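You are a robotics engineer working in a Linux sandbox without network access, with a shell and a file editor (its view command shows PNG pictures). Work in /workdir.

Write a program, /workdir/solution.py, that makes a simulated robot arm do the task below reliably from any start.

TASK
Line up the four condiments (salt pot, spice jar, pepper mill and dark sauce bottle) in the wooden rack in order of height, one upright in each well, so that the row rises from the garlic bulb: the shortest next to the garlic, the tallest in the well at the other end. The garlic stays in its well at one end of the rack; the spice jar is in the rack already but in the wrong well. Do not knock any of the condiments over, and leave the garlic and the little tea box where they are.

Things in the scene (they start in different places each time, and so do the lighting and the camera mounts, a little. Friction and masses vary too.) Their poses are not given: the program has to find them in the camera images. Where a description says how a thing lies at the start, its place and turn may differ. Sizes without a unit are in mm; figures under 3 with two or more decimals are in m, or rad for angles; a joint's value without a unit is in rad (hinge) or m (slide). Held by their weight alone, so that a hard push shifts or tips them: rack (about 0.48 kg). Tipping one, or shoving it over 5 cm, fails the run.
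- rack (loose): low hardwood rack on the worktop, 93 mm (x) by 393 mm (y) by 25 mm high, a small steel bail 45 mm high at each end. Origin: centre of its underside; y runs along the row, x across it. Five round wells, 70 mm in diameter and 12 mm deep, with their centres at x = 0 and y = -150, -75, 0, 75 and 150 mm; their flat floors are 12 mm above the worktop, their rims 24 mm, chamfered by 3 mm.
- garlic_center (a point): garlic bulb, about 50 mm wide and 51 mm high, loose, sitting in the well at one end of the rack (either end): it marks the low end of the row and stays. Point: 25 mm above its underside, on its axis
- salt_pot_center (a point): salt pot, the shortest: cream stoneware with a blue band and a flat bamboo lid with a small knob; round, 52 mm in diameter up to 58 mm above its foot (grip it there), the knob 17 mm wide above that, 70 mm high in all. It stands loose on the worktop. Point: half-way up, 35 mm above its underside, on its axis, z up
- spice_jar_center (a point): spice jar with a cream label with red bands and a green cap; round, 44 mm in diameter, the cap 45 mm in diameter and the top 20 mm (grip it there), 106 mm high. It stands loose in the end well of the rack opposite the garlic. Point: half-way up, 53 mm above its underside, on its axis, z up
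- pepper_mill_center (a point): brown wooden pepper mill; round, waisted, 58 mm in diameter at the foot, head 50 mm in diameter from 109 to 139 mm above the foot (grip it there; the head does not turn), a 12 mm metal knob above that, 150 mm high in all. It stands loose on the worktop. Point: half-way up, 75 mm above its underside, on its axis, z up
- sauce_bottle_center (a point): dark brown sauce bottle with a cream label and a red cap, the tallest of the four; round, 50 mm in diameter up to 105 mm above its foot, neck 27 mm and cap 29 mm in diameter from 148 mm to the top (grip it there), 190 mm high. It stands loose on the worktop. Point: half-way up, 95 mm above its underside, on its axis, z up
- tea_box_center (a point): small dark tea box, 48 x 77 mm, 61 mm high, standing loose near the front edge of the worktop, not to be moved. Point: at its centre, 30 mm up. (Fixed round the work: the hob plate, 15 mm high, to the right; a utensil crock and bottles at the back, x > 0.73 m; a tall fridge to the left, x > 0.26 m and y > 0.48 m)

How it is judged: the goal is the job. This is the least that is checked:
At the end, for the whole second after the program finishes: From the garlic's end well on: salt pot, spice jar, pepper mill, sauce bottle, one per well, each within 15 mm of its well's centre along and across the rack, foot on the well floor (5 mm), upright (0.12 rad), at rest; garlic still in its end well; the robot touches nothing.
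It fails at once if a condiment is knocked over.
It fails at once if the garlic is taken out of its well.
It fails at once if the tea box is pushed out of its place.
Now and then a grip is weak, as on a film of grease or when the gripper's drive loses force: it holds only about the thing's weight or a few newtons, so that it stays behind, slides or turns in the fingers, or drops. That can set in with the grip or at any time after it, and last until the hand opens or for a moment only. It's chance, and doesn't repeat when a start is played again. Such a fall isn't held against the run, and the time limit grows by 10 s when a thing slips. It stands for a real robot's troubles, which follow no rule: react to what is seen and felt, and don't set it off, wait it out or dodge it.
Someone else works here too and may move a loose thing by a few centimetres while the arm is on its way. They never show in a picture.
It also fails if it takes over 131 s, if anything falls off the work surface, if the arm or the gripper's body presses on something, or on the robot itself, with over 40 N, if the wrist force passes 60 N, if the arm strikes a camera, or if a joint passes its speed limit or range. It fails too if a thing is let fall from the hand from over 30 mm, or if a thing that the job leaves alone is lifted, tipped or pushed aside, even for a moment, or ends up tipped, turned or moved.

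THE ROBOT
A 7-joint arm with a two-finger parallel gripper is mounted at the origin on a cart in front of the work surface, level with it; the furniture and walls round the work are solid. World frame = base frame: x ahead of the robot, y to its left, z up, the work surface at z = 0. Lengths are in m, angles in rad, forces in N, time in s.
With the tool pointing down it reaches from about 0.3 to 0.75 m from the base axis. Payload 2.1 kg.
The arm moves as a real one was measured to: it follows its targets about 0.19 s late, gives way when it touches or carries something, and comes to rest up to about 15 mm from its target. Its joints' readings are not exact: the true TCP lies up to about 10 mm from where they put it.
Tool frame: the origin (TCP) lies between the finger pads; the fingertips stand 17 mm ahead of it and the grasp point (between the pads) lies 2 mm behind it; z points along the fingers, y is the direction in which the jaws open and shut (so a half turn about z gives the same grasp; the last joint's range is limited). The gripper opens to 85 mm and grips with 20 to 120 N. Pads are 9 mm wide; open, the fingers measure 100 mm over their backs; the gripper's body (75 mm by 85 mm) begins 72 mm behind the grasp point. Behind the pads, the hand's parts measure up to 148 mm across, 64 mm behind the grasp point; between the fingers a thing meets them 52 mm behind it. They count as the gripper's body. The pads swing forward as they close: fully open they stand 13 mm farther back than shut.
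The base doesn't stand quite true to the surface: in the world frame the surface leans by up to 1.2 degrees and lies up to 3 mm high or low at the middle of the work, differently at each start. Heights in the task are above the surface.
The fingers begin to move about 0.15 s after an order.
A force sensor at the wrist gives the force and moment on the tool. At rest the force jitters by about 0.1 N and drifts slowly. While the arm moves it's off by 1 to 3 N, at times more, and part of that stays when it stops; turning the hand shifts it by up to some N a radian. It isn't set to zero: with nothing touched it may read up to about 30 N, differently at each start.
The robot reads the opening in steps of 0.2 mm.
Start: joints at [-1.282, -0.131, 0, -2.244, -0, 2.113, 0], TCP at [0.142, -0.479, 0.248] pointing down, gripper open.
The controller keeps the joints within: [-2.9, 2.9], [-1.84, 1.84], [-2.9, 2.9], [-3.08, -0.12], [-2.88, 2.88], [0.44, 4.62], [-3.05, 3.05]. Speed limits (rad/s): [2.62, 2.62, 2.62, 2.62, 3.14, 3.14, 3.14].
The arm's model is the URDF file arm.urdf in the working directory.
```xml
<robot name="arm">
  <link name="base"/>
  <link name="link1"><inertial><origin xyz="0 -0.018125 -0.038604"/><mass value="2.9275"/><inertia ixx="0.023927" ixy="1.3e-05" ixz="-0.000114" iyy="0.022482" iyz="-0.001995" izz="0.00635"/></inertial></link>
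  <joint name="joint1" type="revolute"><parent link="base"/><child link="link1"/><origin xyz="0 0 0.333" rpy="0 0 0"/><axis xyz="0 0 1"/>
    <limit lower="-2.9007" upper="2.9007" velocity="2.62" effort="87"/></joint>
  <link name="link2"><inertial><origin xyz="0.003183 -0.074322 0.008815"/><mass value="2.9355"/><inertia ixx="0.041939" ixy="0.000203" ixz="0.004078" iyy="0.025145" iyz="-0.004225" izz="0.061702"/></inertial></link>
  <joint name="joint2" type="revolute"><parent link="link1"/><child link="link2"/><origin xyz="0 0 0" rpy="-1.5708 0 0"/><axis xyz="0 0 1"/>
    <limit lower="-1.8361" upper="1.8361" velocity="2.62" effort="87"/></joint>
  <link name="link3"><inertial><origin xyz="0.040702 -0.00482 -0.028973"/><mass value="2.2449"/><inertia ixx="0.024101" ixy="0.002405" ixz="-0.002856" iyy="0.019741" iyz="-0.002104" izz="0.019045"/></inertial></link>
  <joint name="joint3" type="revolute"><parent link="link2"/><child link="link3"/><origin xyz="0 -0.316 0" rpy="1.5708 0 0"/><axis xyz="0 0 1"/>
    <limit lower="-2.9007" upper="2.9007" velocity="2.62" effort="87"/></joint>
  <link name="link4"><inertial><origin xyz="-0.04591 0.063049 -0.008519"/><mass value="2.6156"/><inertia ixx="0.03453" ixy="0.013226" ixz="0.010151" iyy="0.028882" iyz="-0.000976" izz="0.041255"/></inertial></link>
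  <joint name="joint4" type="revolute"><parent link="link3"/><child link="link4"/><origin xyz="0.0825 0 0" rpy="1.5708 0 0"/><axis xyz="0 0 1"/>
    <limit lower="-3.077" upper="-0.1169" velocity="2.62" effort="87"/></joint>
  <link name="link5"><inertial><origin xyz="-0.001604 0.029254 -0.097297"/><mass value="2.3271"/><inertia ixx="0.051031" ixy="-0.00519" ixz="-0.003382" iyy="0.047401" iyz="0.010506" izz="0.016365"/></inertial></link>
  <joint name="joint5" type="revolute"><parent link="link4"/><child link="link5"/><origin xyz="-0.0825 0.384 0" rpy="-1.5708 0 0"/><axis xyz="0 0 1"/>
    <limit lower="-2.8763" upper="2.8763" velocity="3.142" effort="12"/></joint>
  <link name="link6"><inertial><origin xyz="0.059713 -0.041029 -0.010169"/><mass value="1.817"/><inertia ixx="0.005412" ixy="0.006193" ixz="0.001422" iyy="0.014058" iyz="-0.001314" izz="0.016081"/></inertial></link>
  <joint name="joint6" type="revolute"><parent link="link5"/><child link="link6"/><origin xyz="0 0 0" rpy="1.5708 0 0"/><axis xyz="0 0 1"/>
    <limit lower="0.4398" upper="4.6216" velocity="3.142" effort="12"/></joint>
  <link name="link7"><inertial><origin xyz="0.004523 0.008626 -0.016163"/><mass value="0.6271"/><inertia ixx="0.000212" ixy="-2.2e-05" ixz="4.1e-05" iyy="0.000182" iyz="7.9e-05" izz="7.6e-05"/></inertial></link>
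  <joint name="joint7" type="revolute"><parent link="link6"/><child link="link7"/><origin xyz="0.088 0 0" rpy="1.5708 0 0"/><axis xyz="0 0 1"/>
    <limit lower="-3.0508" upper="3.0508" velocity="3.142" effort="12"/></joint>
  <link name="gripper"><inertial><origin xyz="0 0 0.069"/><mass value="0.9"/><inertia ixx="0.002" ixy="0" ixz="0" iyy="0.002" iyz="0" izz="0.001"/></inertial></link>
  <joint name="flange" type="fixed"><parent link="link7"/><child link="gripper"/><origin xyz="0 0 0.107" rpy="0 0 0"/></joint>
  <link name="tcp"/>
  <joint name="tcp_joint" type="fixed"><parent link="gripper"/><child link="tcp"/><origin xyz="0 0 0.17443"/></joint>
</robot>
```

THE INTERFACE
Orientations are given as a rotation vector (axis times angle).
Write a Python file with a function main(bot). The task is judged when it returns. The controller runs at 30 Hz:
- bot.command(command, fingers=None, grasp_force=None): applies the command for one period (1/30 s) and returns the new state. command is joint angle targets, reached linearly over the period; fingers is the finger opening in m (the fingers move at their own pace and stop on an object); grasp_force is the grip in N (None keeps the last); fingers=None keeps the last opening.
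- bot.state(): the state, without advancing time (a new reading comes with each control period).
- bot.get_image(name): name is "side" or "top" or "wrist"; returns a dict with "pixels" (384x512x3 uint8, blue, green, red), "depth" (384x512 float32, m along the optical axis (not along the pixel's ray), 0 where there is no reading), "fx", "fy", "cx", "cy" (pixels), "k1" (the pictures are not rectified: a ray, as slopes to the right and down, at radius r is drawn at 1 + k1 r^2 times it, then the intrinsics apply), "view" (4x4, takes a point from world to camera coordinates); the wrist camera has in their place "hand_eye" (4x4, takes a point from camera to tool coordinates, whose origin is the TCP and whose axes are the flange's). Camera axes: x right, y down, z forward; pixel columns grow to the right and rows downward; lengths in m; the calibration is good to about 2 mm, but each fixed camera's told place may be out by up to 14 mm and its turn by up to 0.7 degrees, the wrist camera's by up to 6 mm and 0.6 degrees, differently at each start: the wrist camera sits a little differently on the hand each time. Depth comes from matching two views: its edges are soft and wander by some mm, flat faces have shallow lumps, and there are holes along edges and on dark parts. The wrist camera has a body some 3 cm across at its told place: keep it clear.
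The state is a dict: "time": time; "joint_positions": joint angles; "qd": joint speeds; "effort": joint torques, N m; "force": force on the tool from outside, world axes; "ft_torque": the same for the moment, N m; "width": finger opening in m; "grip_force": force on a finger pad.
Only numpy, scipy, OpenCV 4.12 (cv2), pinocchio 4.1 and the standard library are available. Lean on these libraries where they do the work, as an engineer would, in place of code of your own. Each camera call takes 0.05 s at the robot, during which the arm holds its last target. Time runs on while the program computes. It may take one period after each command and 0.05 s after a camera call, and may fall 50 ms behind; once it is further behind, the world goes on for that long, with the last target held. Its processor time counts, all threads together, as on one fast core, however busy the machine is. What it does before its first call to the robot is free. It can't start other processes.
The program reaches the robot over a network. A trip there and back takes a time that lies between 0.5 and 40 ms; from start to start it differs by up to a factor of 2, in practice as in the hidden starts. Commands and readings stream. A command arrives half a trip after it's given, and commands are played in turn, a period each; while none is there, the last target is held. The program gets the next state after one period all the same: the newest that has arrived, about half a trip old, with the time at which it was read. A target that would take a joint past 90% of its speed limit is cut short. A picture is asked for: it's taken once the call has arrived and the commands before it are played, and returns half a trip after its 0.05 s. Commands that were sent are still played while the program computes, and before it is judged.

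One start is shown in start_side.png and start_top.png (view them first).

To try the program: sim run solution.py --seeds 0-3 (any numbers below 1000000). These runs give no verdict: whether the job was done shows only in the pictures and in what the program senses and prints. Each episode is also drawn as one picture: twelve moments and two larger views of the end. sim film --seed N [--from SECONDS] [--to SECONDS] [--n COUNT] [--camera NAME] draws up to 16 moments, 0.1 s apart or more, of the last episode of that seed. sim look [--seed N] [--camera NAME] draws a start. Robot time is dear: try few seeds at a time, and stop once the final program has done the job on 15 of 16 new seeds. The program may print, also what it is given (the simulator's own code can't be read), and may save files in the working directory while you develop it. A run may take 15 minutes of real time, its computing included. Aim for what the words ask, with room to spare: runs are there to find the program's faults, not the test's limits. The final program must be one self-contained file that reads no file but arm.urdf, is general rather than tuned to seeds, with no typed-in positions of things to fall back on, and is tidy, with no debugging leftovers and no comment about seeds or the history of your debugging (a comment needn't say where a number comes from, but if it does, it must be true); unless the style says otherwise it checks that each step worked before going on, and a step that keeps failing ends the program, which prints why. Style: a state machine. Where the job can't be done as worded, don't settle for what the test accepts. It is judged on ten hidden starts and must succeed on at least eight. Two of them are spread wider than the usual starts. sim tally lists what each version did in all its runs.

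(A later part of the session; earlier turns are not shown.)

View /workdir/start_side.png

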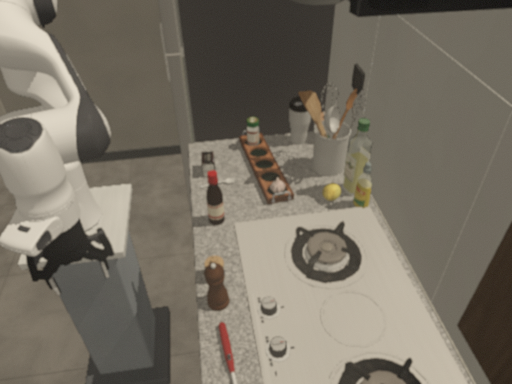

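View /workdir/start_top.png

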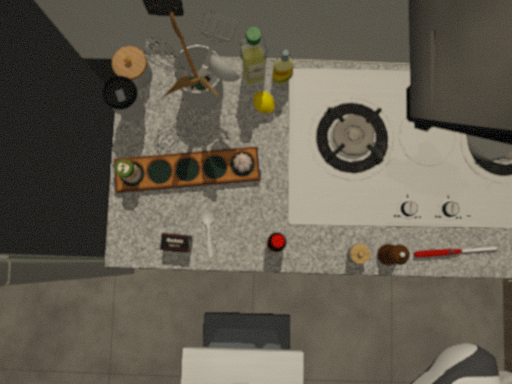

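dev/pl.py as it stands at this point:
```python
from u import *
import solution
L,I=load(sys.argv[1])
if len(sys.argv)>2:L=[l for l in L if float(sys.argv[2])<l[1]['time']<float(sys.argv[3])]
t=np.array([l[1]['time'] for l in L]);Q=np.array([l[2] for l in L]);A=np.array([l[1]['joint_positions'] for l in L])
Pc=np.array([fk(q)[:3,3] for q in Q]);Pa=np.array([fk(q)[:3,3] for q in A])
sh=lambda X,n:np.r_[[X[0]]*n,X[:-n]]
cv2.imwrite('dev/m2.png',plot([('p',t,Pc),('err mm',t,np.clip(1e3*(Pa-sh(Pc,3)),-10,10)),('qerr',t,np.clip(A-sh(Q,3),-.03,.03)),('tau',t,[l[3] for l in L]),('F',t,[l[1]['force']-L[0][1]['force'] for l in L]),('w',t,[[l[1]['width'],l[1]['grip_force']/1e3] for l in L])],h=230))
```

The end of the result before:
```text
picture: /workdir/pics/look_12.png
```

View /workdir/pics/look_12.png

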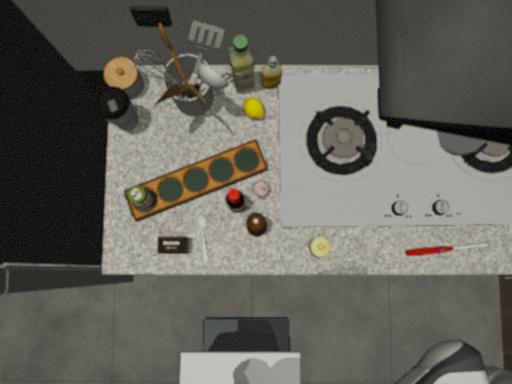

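```bash
cd /workdir; sim run solution.py --seeds 104-109 | grep -v "fetching it"
```

```text
seed 104: ran (65.16 s, 1.26 s of it while the program computed)
  peaks (forces smoothed over 0.04 s; joint_speed as a share of its limit): {'wrist_N': 8.88, 'joint_speed': 0.49}
  printed:
      14.8 s  spice jar: in its well, 2.3 mm off centre
      28.9 s  sauce bottle: in its well, 2.9 mm off centre
      43.0 s  salt pot: in its well, 2.1 mm off centre
      61.4 s  pepper mill: in its well, 2.9 mm off centre
      63.8 s  the row is complete
seed 105: ran (69.43 s, 1.22 s of it while the program computed)
  peaks (forces smoothed over 0.04 s; joint_speed as a share of its limit): {'wrist_N': 8.16, 'joint_speed': 0.42}; upsets: ['salt_pot was moved 29 mm at 16.3 s']
  printed:
      13.3 s  spice jar: in its well, 2.2 mm off centre
      25.9 s  pepper mill: in its well, 2.5 mm off centre
      31.2 s  salt pot: the grip has given way
      36.3 s  salt pot: gripping it again
      50.5 s  salt pot: in its well, 1.4 mm off centre
      66.2 s  sauce bottle: in its well, 2.8 mm off centre
      68.0 s  the row is complete
seed 106: ran (65.21 s, 1.23 s of it while the program computed)
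  peaks (forces smoothed over 0.04 s; joint_speed as a share of its limit): {'wrist_N': 7.58, 'joint_speed': 0.44}
  printed:
      14.3 s  spice jar: in its well, 2.8 mm off centre
      28.2 s  pepper mill: in its well, 2.0 mm off centre
      43.5 s  salt pot: in its well, 0.8 mm off centre
      62.0 s  sauce bottle: in its well, 0.6 mm off centre
      63.8 s  the row is complete
seed 107: ran (68.87 s, 1.16 s of it while the program computed)
  peaks (forces smoothed over 0.04 s; joint_speed as a share of its limit): {'wrist_N': 6.35, 'joint_speed': 0.48}
  printed:
       0.0 s  the garlic is not in its well, so the job cannot be done as worded: leaving it where it is and starting the row from the end opposite the spice jar
       7.7 s  spice jar: the grip has given way
       9.2 s  spice jar: gripping it again
      18.7 s  spice jar: in its well, 2.3 mm off centre
      32.6 s  pepper mill: in its well, 2.3 mm off centre
      47.0 s  sauce bottle: in its well, 2.5 mm off centre
      65.1 s  salt pot: in its well, 3.5 mm off centre
      67.5 s  the row is complete
seed 108: ran (57.88 s, 1.17 s of it while the program computed)
  peaks (forces smoothed over 0.04 s; joint_speed as a share of its limit): {'wrist_N': 8.76, 'joint_speed': 0.47}; upsets: ['salt_pot was moved 27 mm at 1.2 s']
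  printed:
      13.0 s  spice jar: in its well, 2.0 mm off centre
      24.4 s  pepper mill: in its well, 1.9 mm off centre
      37.8 s  sauce bottle: in its well, 2.2 mm off centre
      54.3 s  salt pot: in its well, 2.0 mm off centre
      56.5 s  the row is complete
seed 109: ran (77.21 s, 1.27 s of it while the program computed)
  peaks (forces smoothed over 0.04 s; joint_speed as a share of its limit): {'wrist_N': 6.99, 'joint_speed': 0.49}
  printed:
       9.0 s  spice jar: the grip has given way
      11.8 s  spice jar: gripping it again
      14.6 s  spice jar: the grip has given way
      16.1 s  spice jar: gripping it again
      25.8 s  spice jar: in its well, 1.6 mm off centre
      39.7 s  pepper mill: in its well, 2.8 mm off centre
      57.0 s  sauce bottle: in its well, 1.1 mm off centre
      73.2 s  salt pot: in its well, 2.5 mm off centre
      75.8 s  the row is complete
seed 104 drawn, picture: /workdir/pics/film_54_104.png
seed 105 drawn, picture: /workdir/pics/film_54_105.png
seed 106 drawn, picture: /workdir/pics/film_54_106.png
seed 107 drawn, picture: /workdir/pics/film_54_107.png
seed 108 drawn, picture: /workdir/pics/film_54_108.png
seed 109 drawn, picture: /workdir/pics/film_54_109.png
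6 run
```

View /workdir/pics/film_54_107.png

```bash
cd /workdir; sim look --seed 107 --camera top
```

View /workdir/pics/look_13.png

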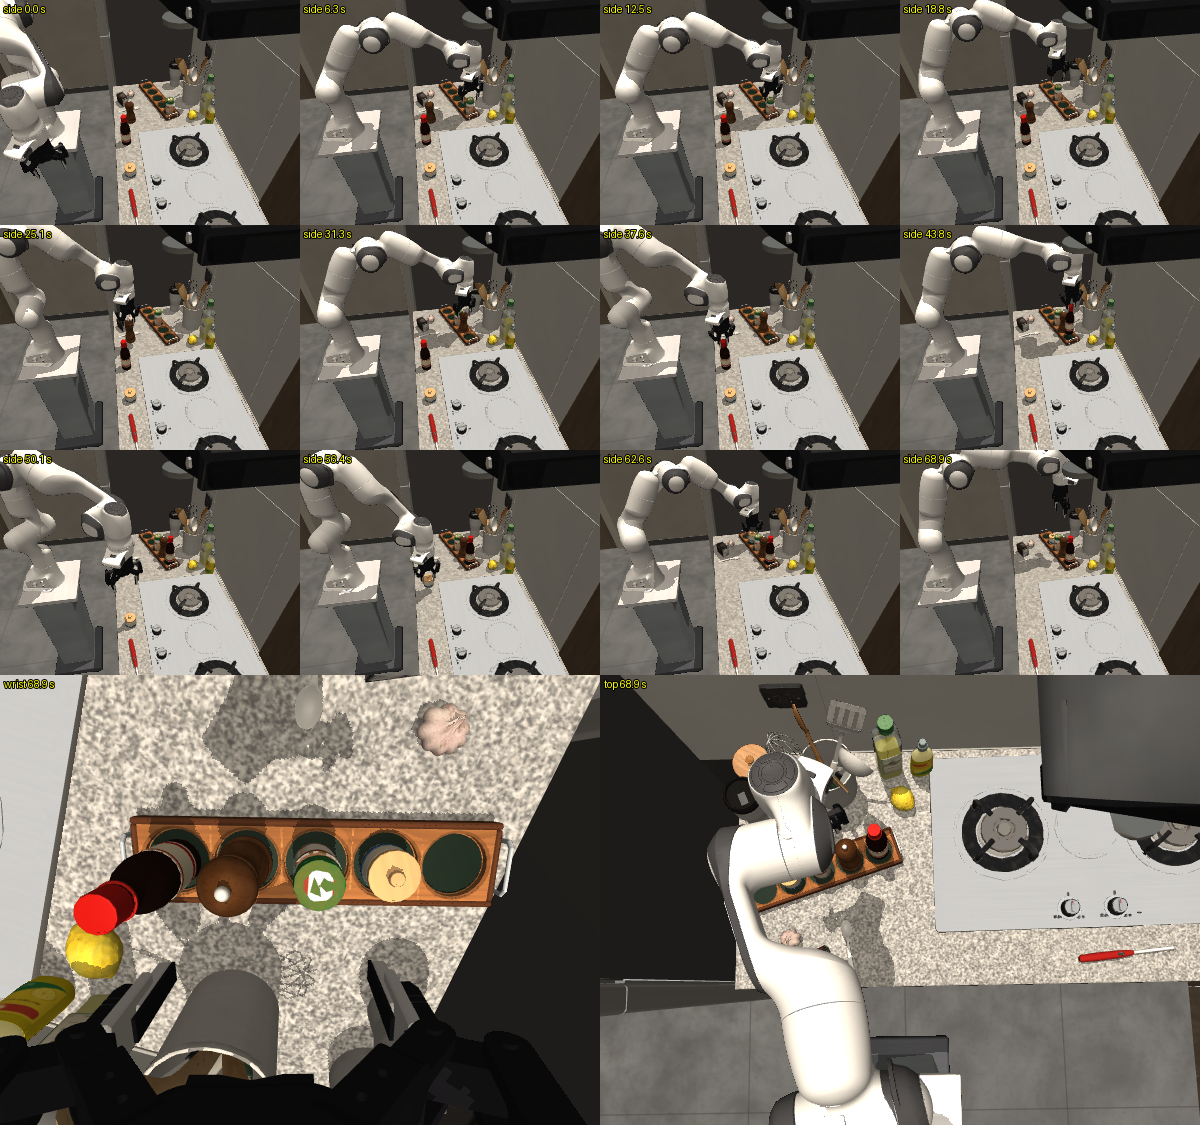

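```text
picture: /workdir/pics/look_13.png
```

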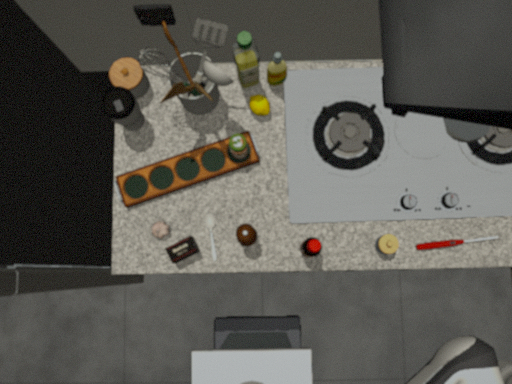

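```bash
cd /workdir; sim run solution.py --seeds 110-117 | grep -v "fetching it"
```

```text
seed 110: ran (62.92 s, 1.19 s of it while the program computed)
  peaks (forces smoothed over 0.04 s; joint_speed as a share of its limit): {'wrist_N': 7.32, 'joint_speed': 0.49}
  printed:
      14.2 s  spice jar: in its well, 3.6 mm off centre
      27.4 s  sauce bottle: in its well, 2.3 mm off centre
      42.9 s  pepper mill: in its well, 1.0 mm off centre
      59.2 s  salt pot: in its well, 1.6 mm off centre
      61.5 s  the row is complete
seed 111: ran (67.86 s, 1.2 s of it while the program computed)
  peaks (forces smoothed over 0.04 s; joint_speed as a share of its limit): {'wrist_N': 6.71, 'joint_speed': 0.48}
  printed:
      13.9 s  spice jar: in its well, 2.1 mm off centre
      27.2 s  pepper mill: in its well, 1.9 mm off centre
      41.8 s  sauce bottle: in its well, 3.3 mm off centre
      64.0 s  salt pot: in its well, 3.8 mm off centre
      66.5 s  the row is complete
seed 112: ran (69.3 s, 1.11 s of it while the program computed)
  peaks (forces smoothed over 0.04 s; joint_speed as a share of its limit): {'wrist_N': 8.1, 'joint_speed': 0.51}
  printed:
      14.6 s  spice jar: in its well, 2.6 mm off centre
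      28.1 s  sauce bottle: in its well, 2.8 mm off centre
      33.8 s  pepper mill: the grip has given way
      35.4 s  pepper mill: gripping it again
      48.7 s  pepper mill: in its well, 1.8 mm off centre
      65.2 s  salt pot: in its well, 2.8 mm off centre
      68.0 s  the row is complete
seed 113: ran (60.98 s, 0.97 s of it while the program computed)
  peaks (forces smoothed over 0.04 s; joint_speed as a share of its limit): {'wrist_N': 8.41, 'joint_speed': 0.4}
  printed:
       0.0 s  the garlic is not in its well, so the job cannot be done as worded: leaving it where it is and starting the row from the end opposite the spice jar
      13.0 s  spice jar: in its well, 3.5 mm off centre
      27.5 s  salt pot: in its well, 3.1 mm off centre
      42.8 s  pepper mill: in its well, 1.2 mm off centre
      57.8 s  sauce bottle: in its well, 2.1 mm off centre
      59.7 s  the row is complete
seed 114: ran (60.44 s, 1.16 s of it while the program computed)
  peaks (forces smoothed over 0.04 s; joint_speed as a share of its limit): {'wrist_N': 7.21, 'joint_speed': 0.45}
  printed:
      13.4 s  spice jar: in its well, 2.5 mm off centre
      26.1 s  sauce bottle: in its well, 2.1 mm off centre
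      40.5 s  pepper mill: in its well, 1.7 mm off centre
      56.9 s  salt pot: in its well, 2.1 mm off centre
      59.1 s  the row is complete
seed 115: ran (59.35 s, 1.06 s of it while the program computed)
  peaks (forces smoothed over 0.04 s; joint_speed as a share of its limit): {'wrist_N': 8.36, 'joint_speed': 0.43}
  printed:
      13.2 s  spice jar: in its well, 2.2 mm off centre
      25.7 s  sauce bottle: in its well, 2.2 mm off centre
      40.2 s  salt pot: in its well, 1.9 mm off centre
      56.0 s  pepper mill: in its well, 1.3 mm off centre
      58.0 s  the row is complete
seed 116: ran (65.58 s, 1.45 s of it while the program computed)
  peaks (forces smoothed over 0.04 s; joint_speed as a share of its limit): {'wrist_N': 6.59, 'joint_speed': 0.49}
  printed:
      16.9 s  spice jar: in its well, 2.4 mm off centre
      29.9 s  pepper mill: in its well, 0.6 mm off centre
      43.7 s  sauce bottle: in its well, 2.1 mm off centre
      61.2 s  salt pot: in its well, 3.1 mm off centre
      64.2 s  the row is complete
seed 117: ran (59.98 s, 1.02 s of it while the program computed)
  peaks (forces smoothed over 0.04 s; joint_speed as a share of its limit): {'wrist_N': 6.94, 'joint_speed': 0.47}; upsets: ['salt_pot was moved 29 mm at 0.9 s']
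  printed:
      13.2 s  spice jar: in its well, 2.9 mm off centre
      24.4 s  pepper mill: in its well, 2.7 mm off centre
      39.6 s  sauce bottle: in its well, 3.1 mm off centre
      56.5 s  salt pot: in its well, 3.4 mm off centre
      58.6 s  the row is complete
seed 110 drawn, picture: /workdir/pics/film_62_110.png
seed 111 drawn, picture: /workdir/pics/film_62_111.png
seed 112 drawn, picture: /workdir/pics/film_62_112.png
seed 113 drawn, picture: /workdir/pics/film_62_113.png
seed 114 drawn, picture: /workdir/pics/film_62_114.png
seed 115 drawn, picture: /workdir/pics/film_62_115.png
seed 116 drawn, picture: /workdir/pics/film_62_116.png
seed 117 drawn, picture: /workdir/pics/film_62_117.png
8 run
```

```bash
cd /workdir; sim run solution.py --seeds 118 | grep -v "fetching it"; python - <<'E'
import cv2,glob,numpy as np
o=[]
for s in range(100,119):
    im=cv2.imread(sorted(glob.glob(f'pics/film_*_{s}.png'))[-1])
    a=cv2.resize(im[60:150,105:225],(200,150));b=cv2.resize(im[510:600,1005:1125],(200,150))
    t=np.hstack([np.vstack([a,b]),cv2.resize(im[675:,:600],(400,300))]);cv2.putText(t,str(s),(205,25),0,.8,(0,0,255),2);o.append(t)
o+=[o[0]*0]*2
cv2.imwrite('dev/m.png',np.vstack([np.hstack(o[i:i+3]) for i in range(0,12,3)]));cv2.imwrite('dev/m2.png',np.vstack([np.hstack(o[i:i+3]) for i in range(12,21,3)]))
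E
sim tally | tail -12
```

View /workdir/dev/m.png

View /workdir/dev/m2.png

```text
seed 118: ran (61.03 s, 1.22 s of it while the program computed)
  peaks (forces smoothed over 0.04 s; joint_speed as a share of its limit): {'wrist_N': 7.12, 'joint_speed': 0.41}; upsets: ['salt_pot was moved 15 mm at 4.4 s']
  printed:
       0.0 s  the garlic is not in its well, so the job cannot be done as worded: leaving it where it is and starting the row from the end opposite the spice jar
      13.1 s  spice jar: in its well, 1.8 mm off centre
      27.6 s  salt pot: in its well, 2.6 mm off centre
      42.9 s  sauce bottle: in its well, 2.2 mm off centre
      57.7 s  pepper mill: in its well, 2.5 mm off centre
      59.6 s  the row is complete
seed 118 drawn, picture: /workdir/pics/film_63_118.png
1 run
version 1, dev/p0.py: 1 runs, on seeds 0; peak wrist force 0 N, highest fall 0 mm, largest shift of a thing to be left alone 0 mm
version 2, dev/p1.py: 1 runs, on seeds 0; peak wrist force 2 N, highest fall 0 mm, largest shift of a thing to be left alone 0 mm
version 3, dev/rec.py: 5 runs, on seeds 0-4; peak wrist force 8 N, highest fall 0 mm, largest shift of a thing to be left alone 0 mm
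version 4, dev/rec.py: 1 runs, on seeds 1; peak wrist force 6 N, highest fall 0 mm, largest shift of a thing to be left alone 0 mm
version 5, dev/snap.py: 25 runs, on seeds 5-28; peak wrist force 0 N, highest fall 0 mm, largest shift of a thing to be left alone 0 mm
version 6, dev/rec.py: 4 runs, on seeds 5,14,19,25; peak wrist force 8 N, highest fall 0 mm, largest shift of a thing to be left alone 0 mm
version 7, dev/drop.py: 1 runs, on seeds 7; peak wrist force 10 N, highest fall 18 mm, largest shift of a thing to be left alone 1 mm
version 8, dev/drop.py: 5 runs, on seeds 7,9,12,22; peak wrist force 8 N, highest fall 31 mm, largest shift of a thing to be left alone 1 mm
version 9, dev/lost.py: 1 runs, on seeds 15; peak wrist force 2 N, highest fall 0 mm, largest shift of a thing to be left alone 0 mm
version 10, solution.py as it stands: 19 runs, on seeds 100-118; peak wrist force 9 N, highest fall 0 mm, largest shift of a thing to be left alone 0 mm
```

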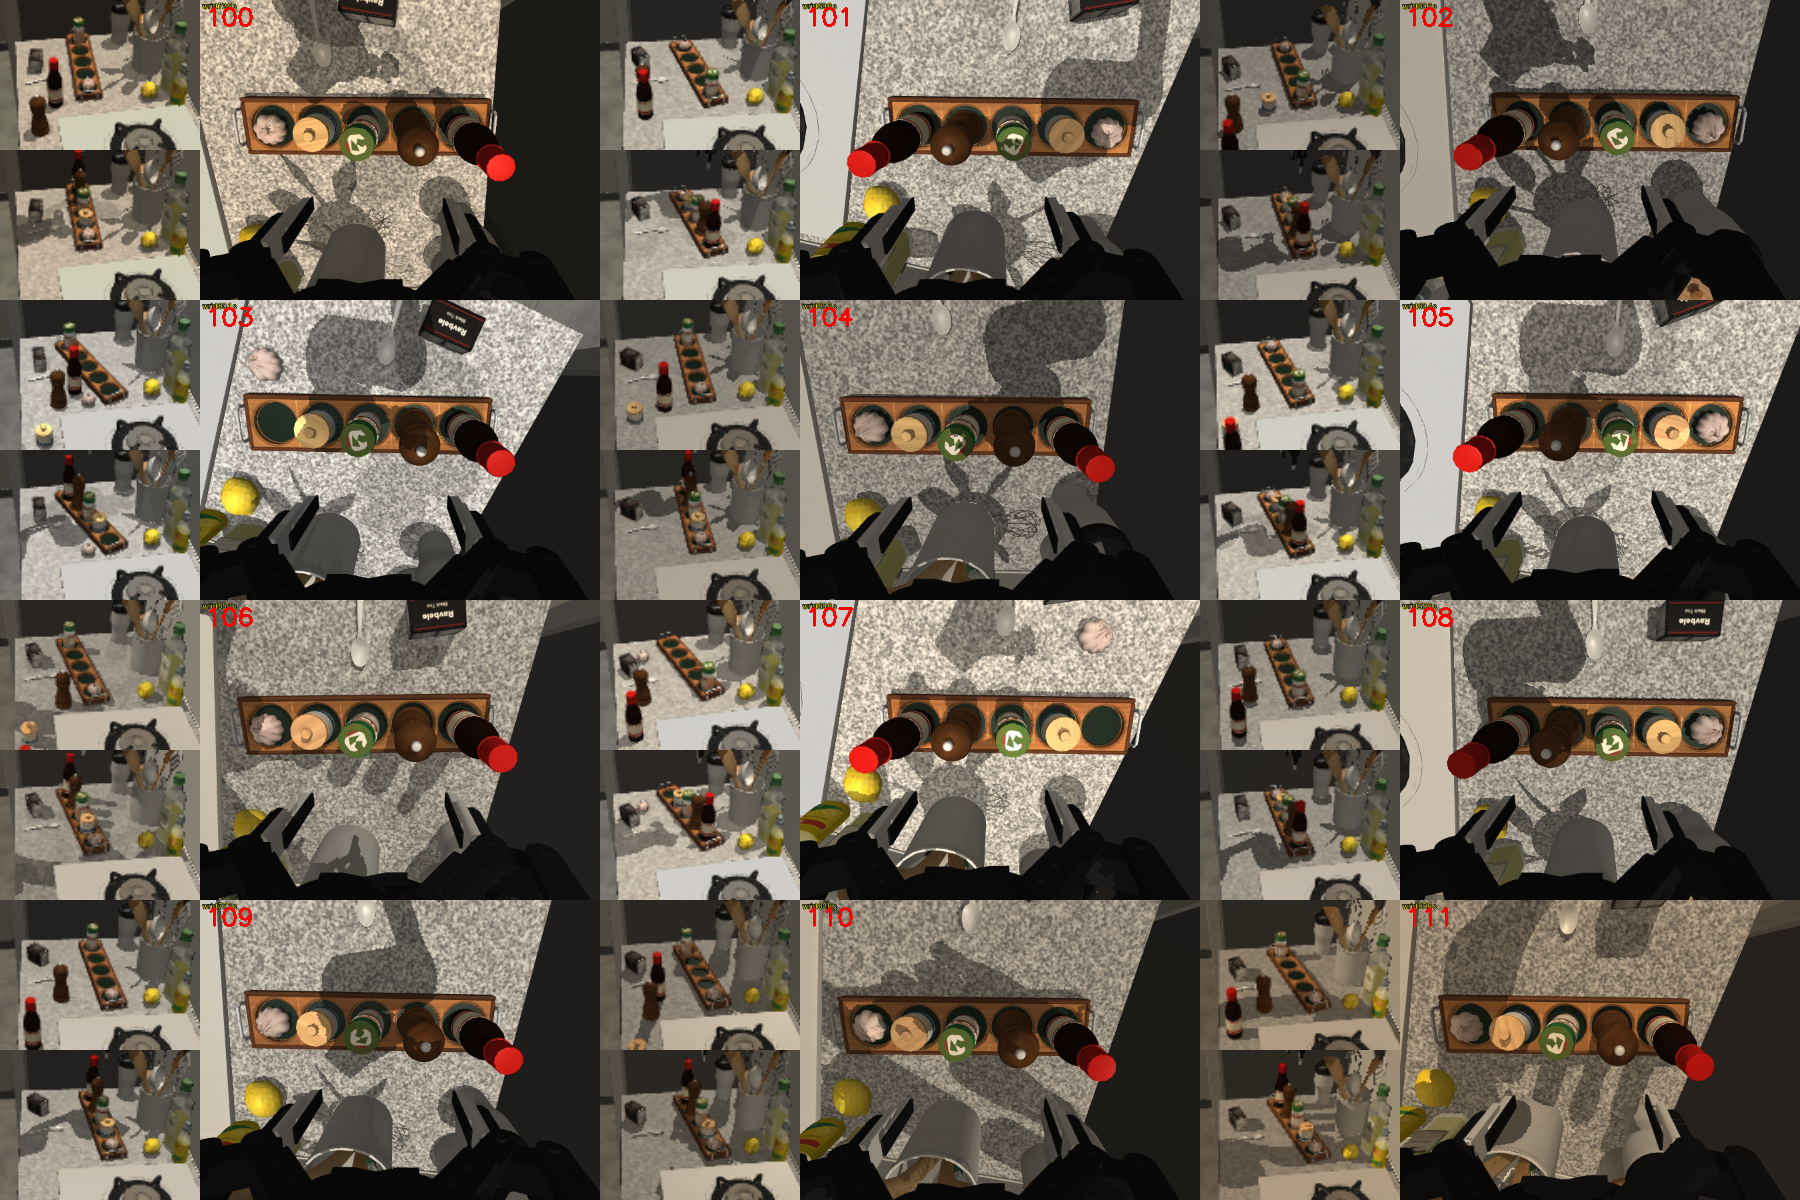

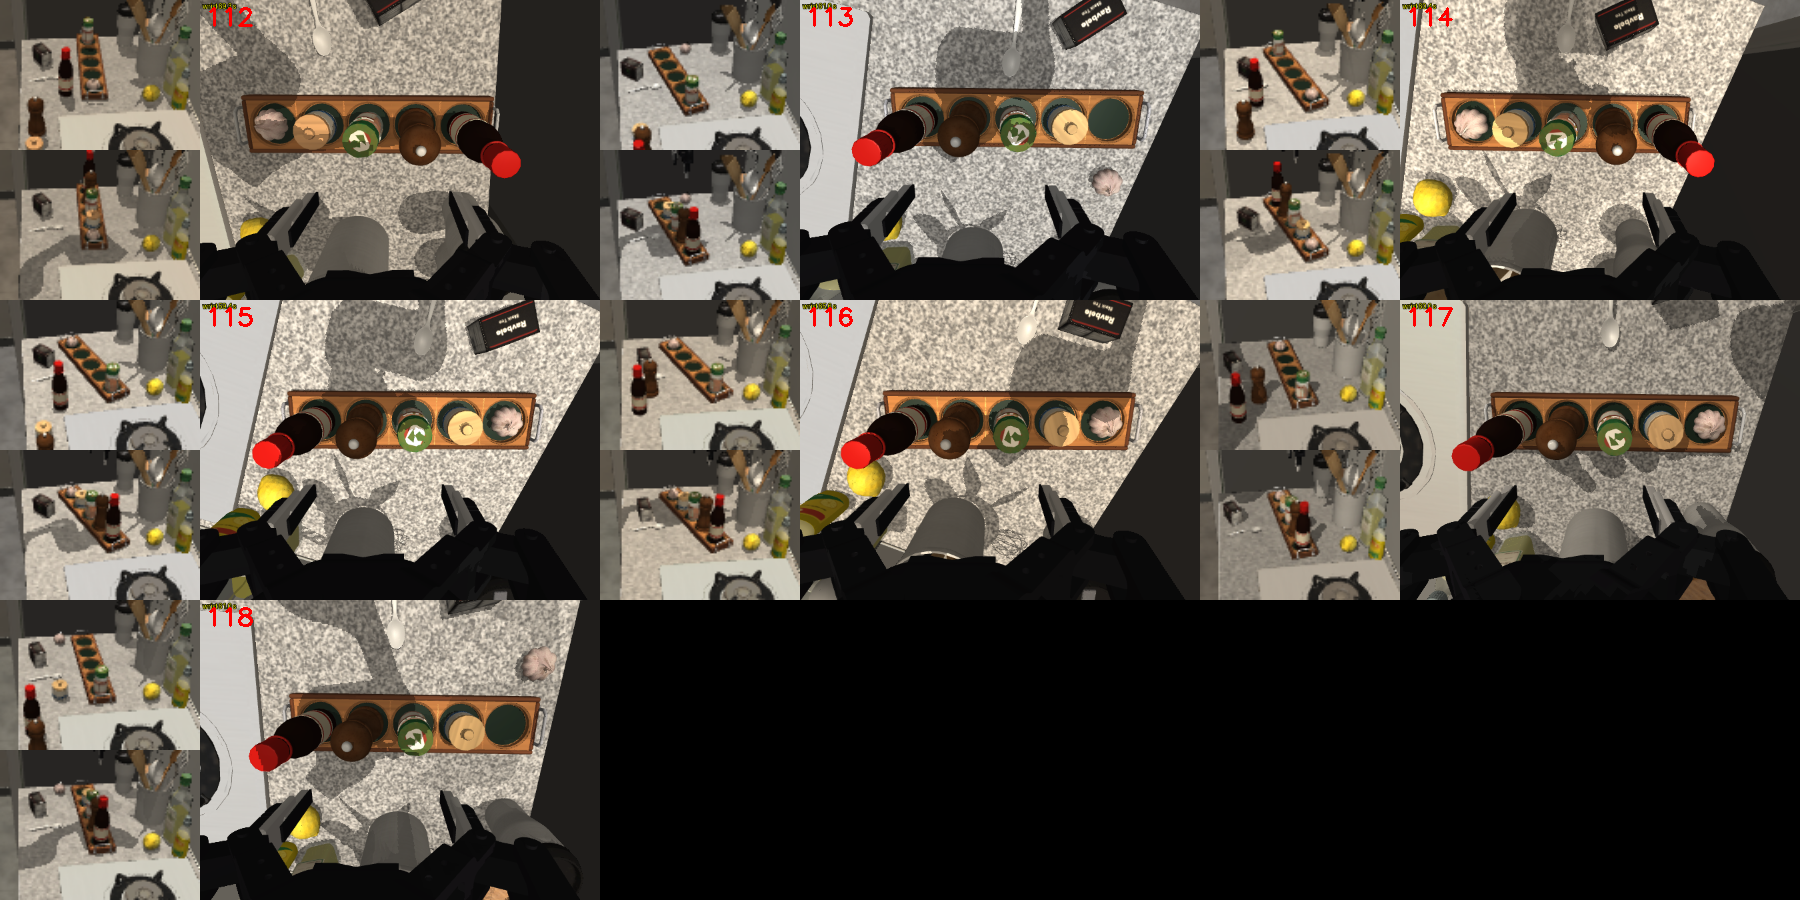

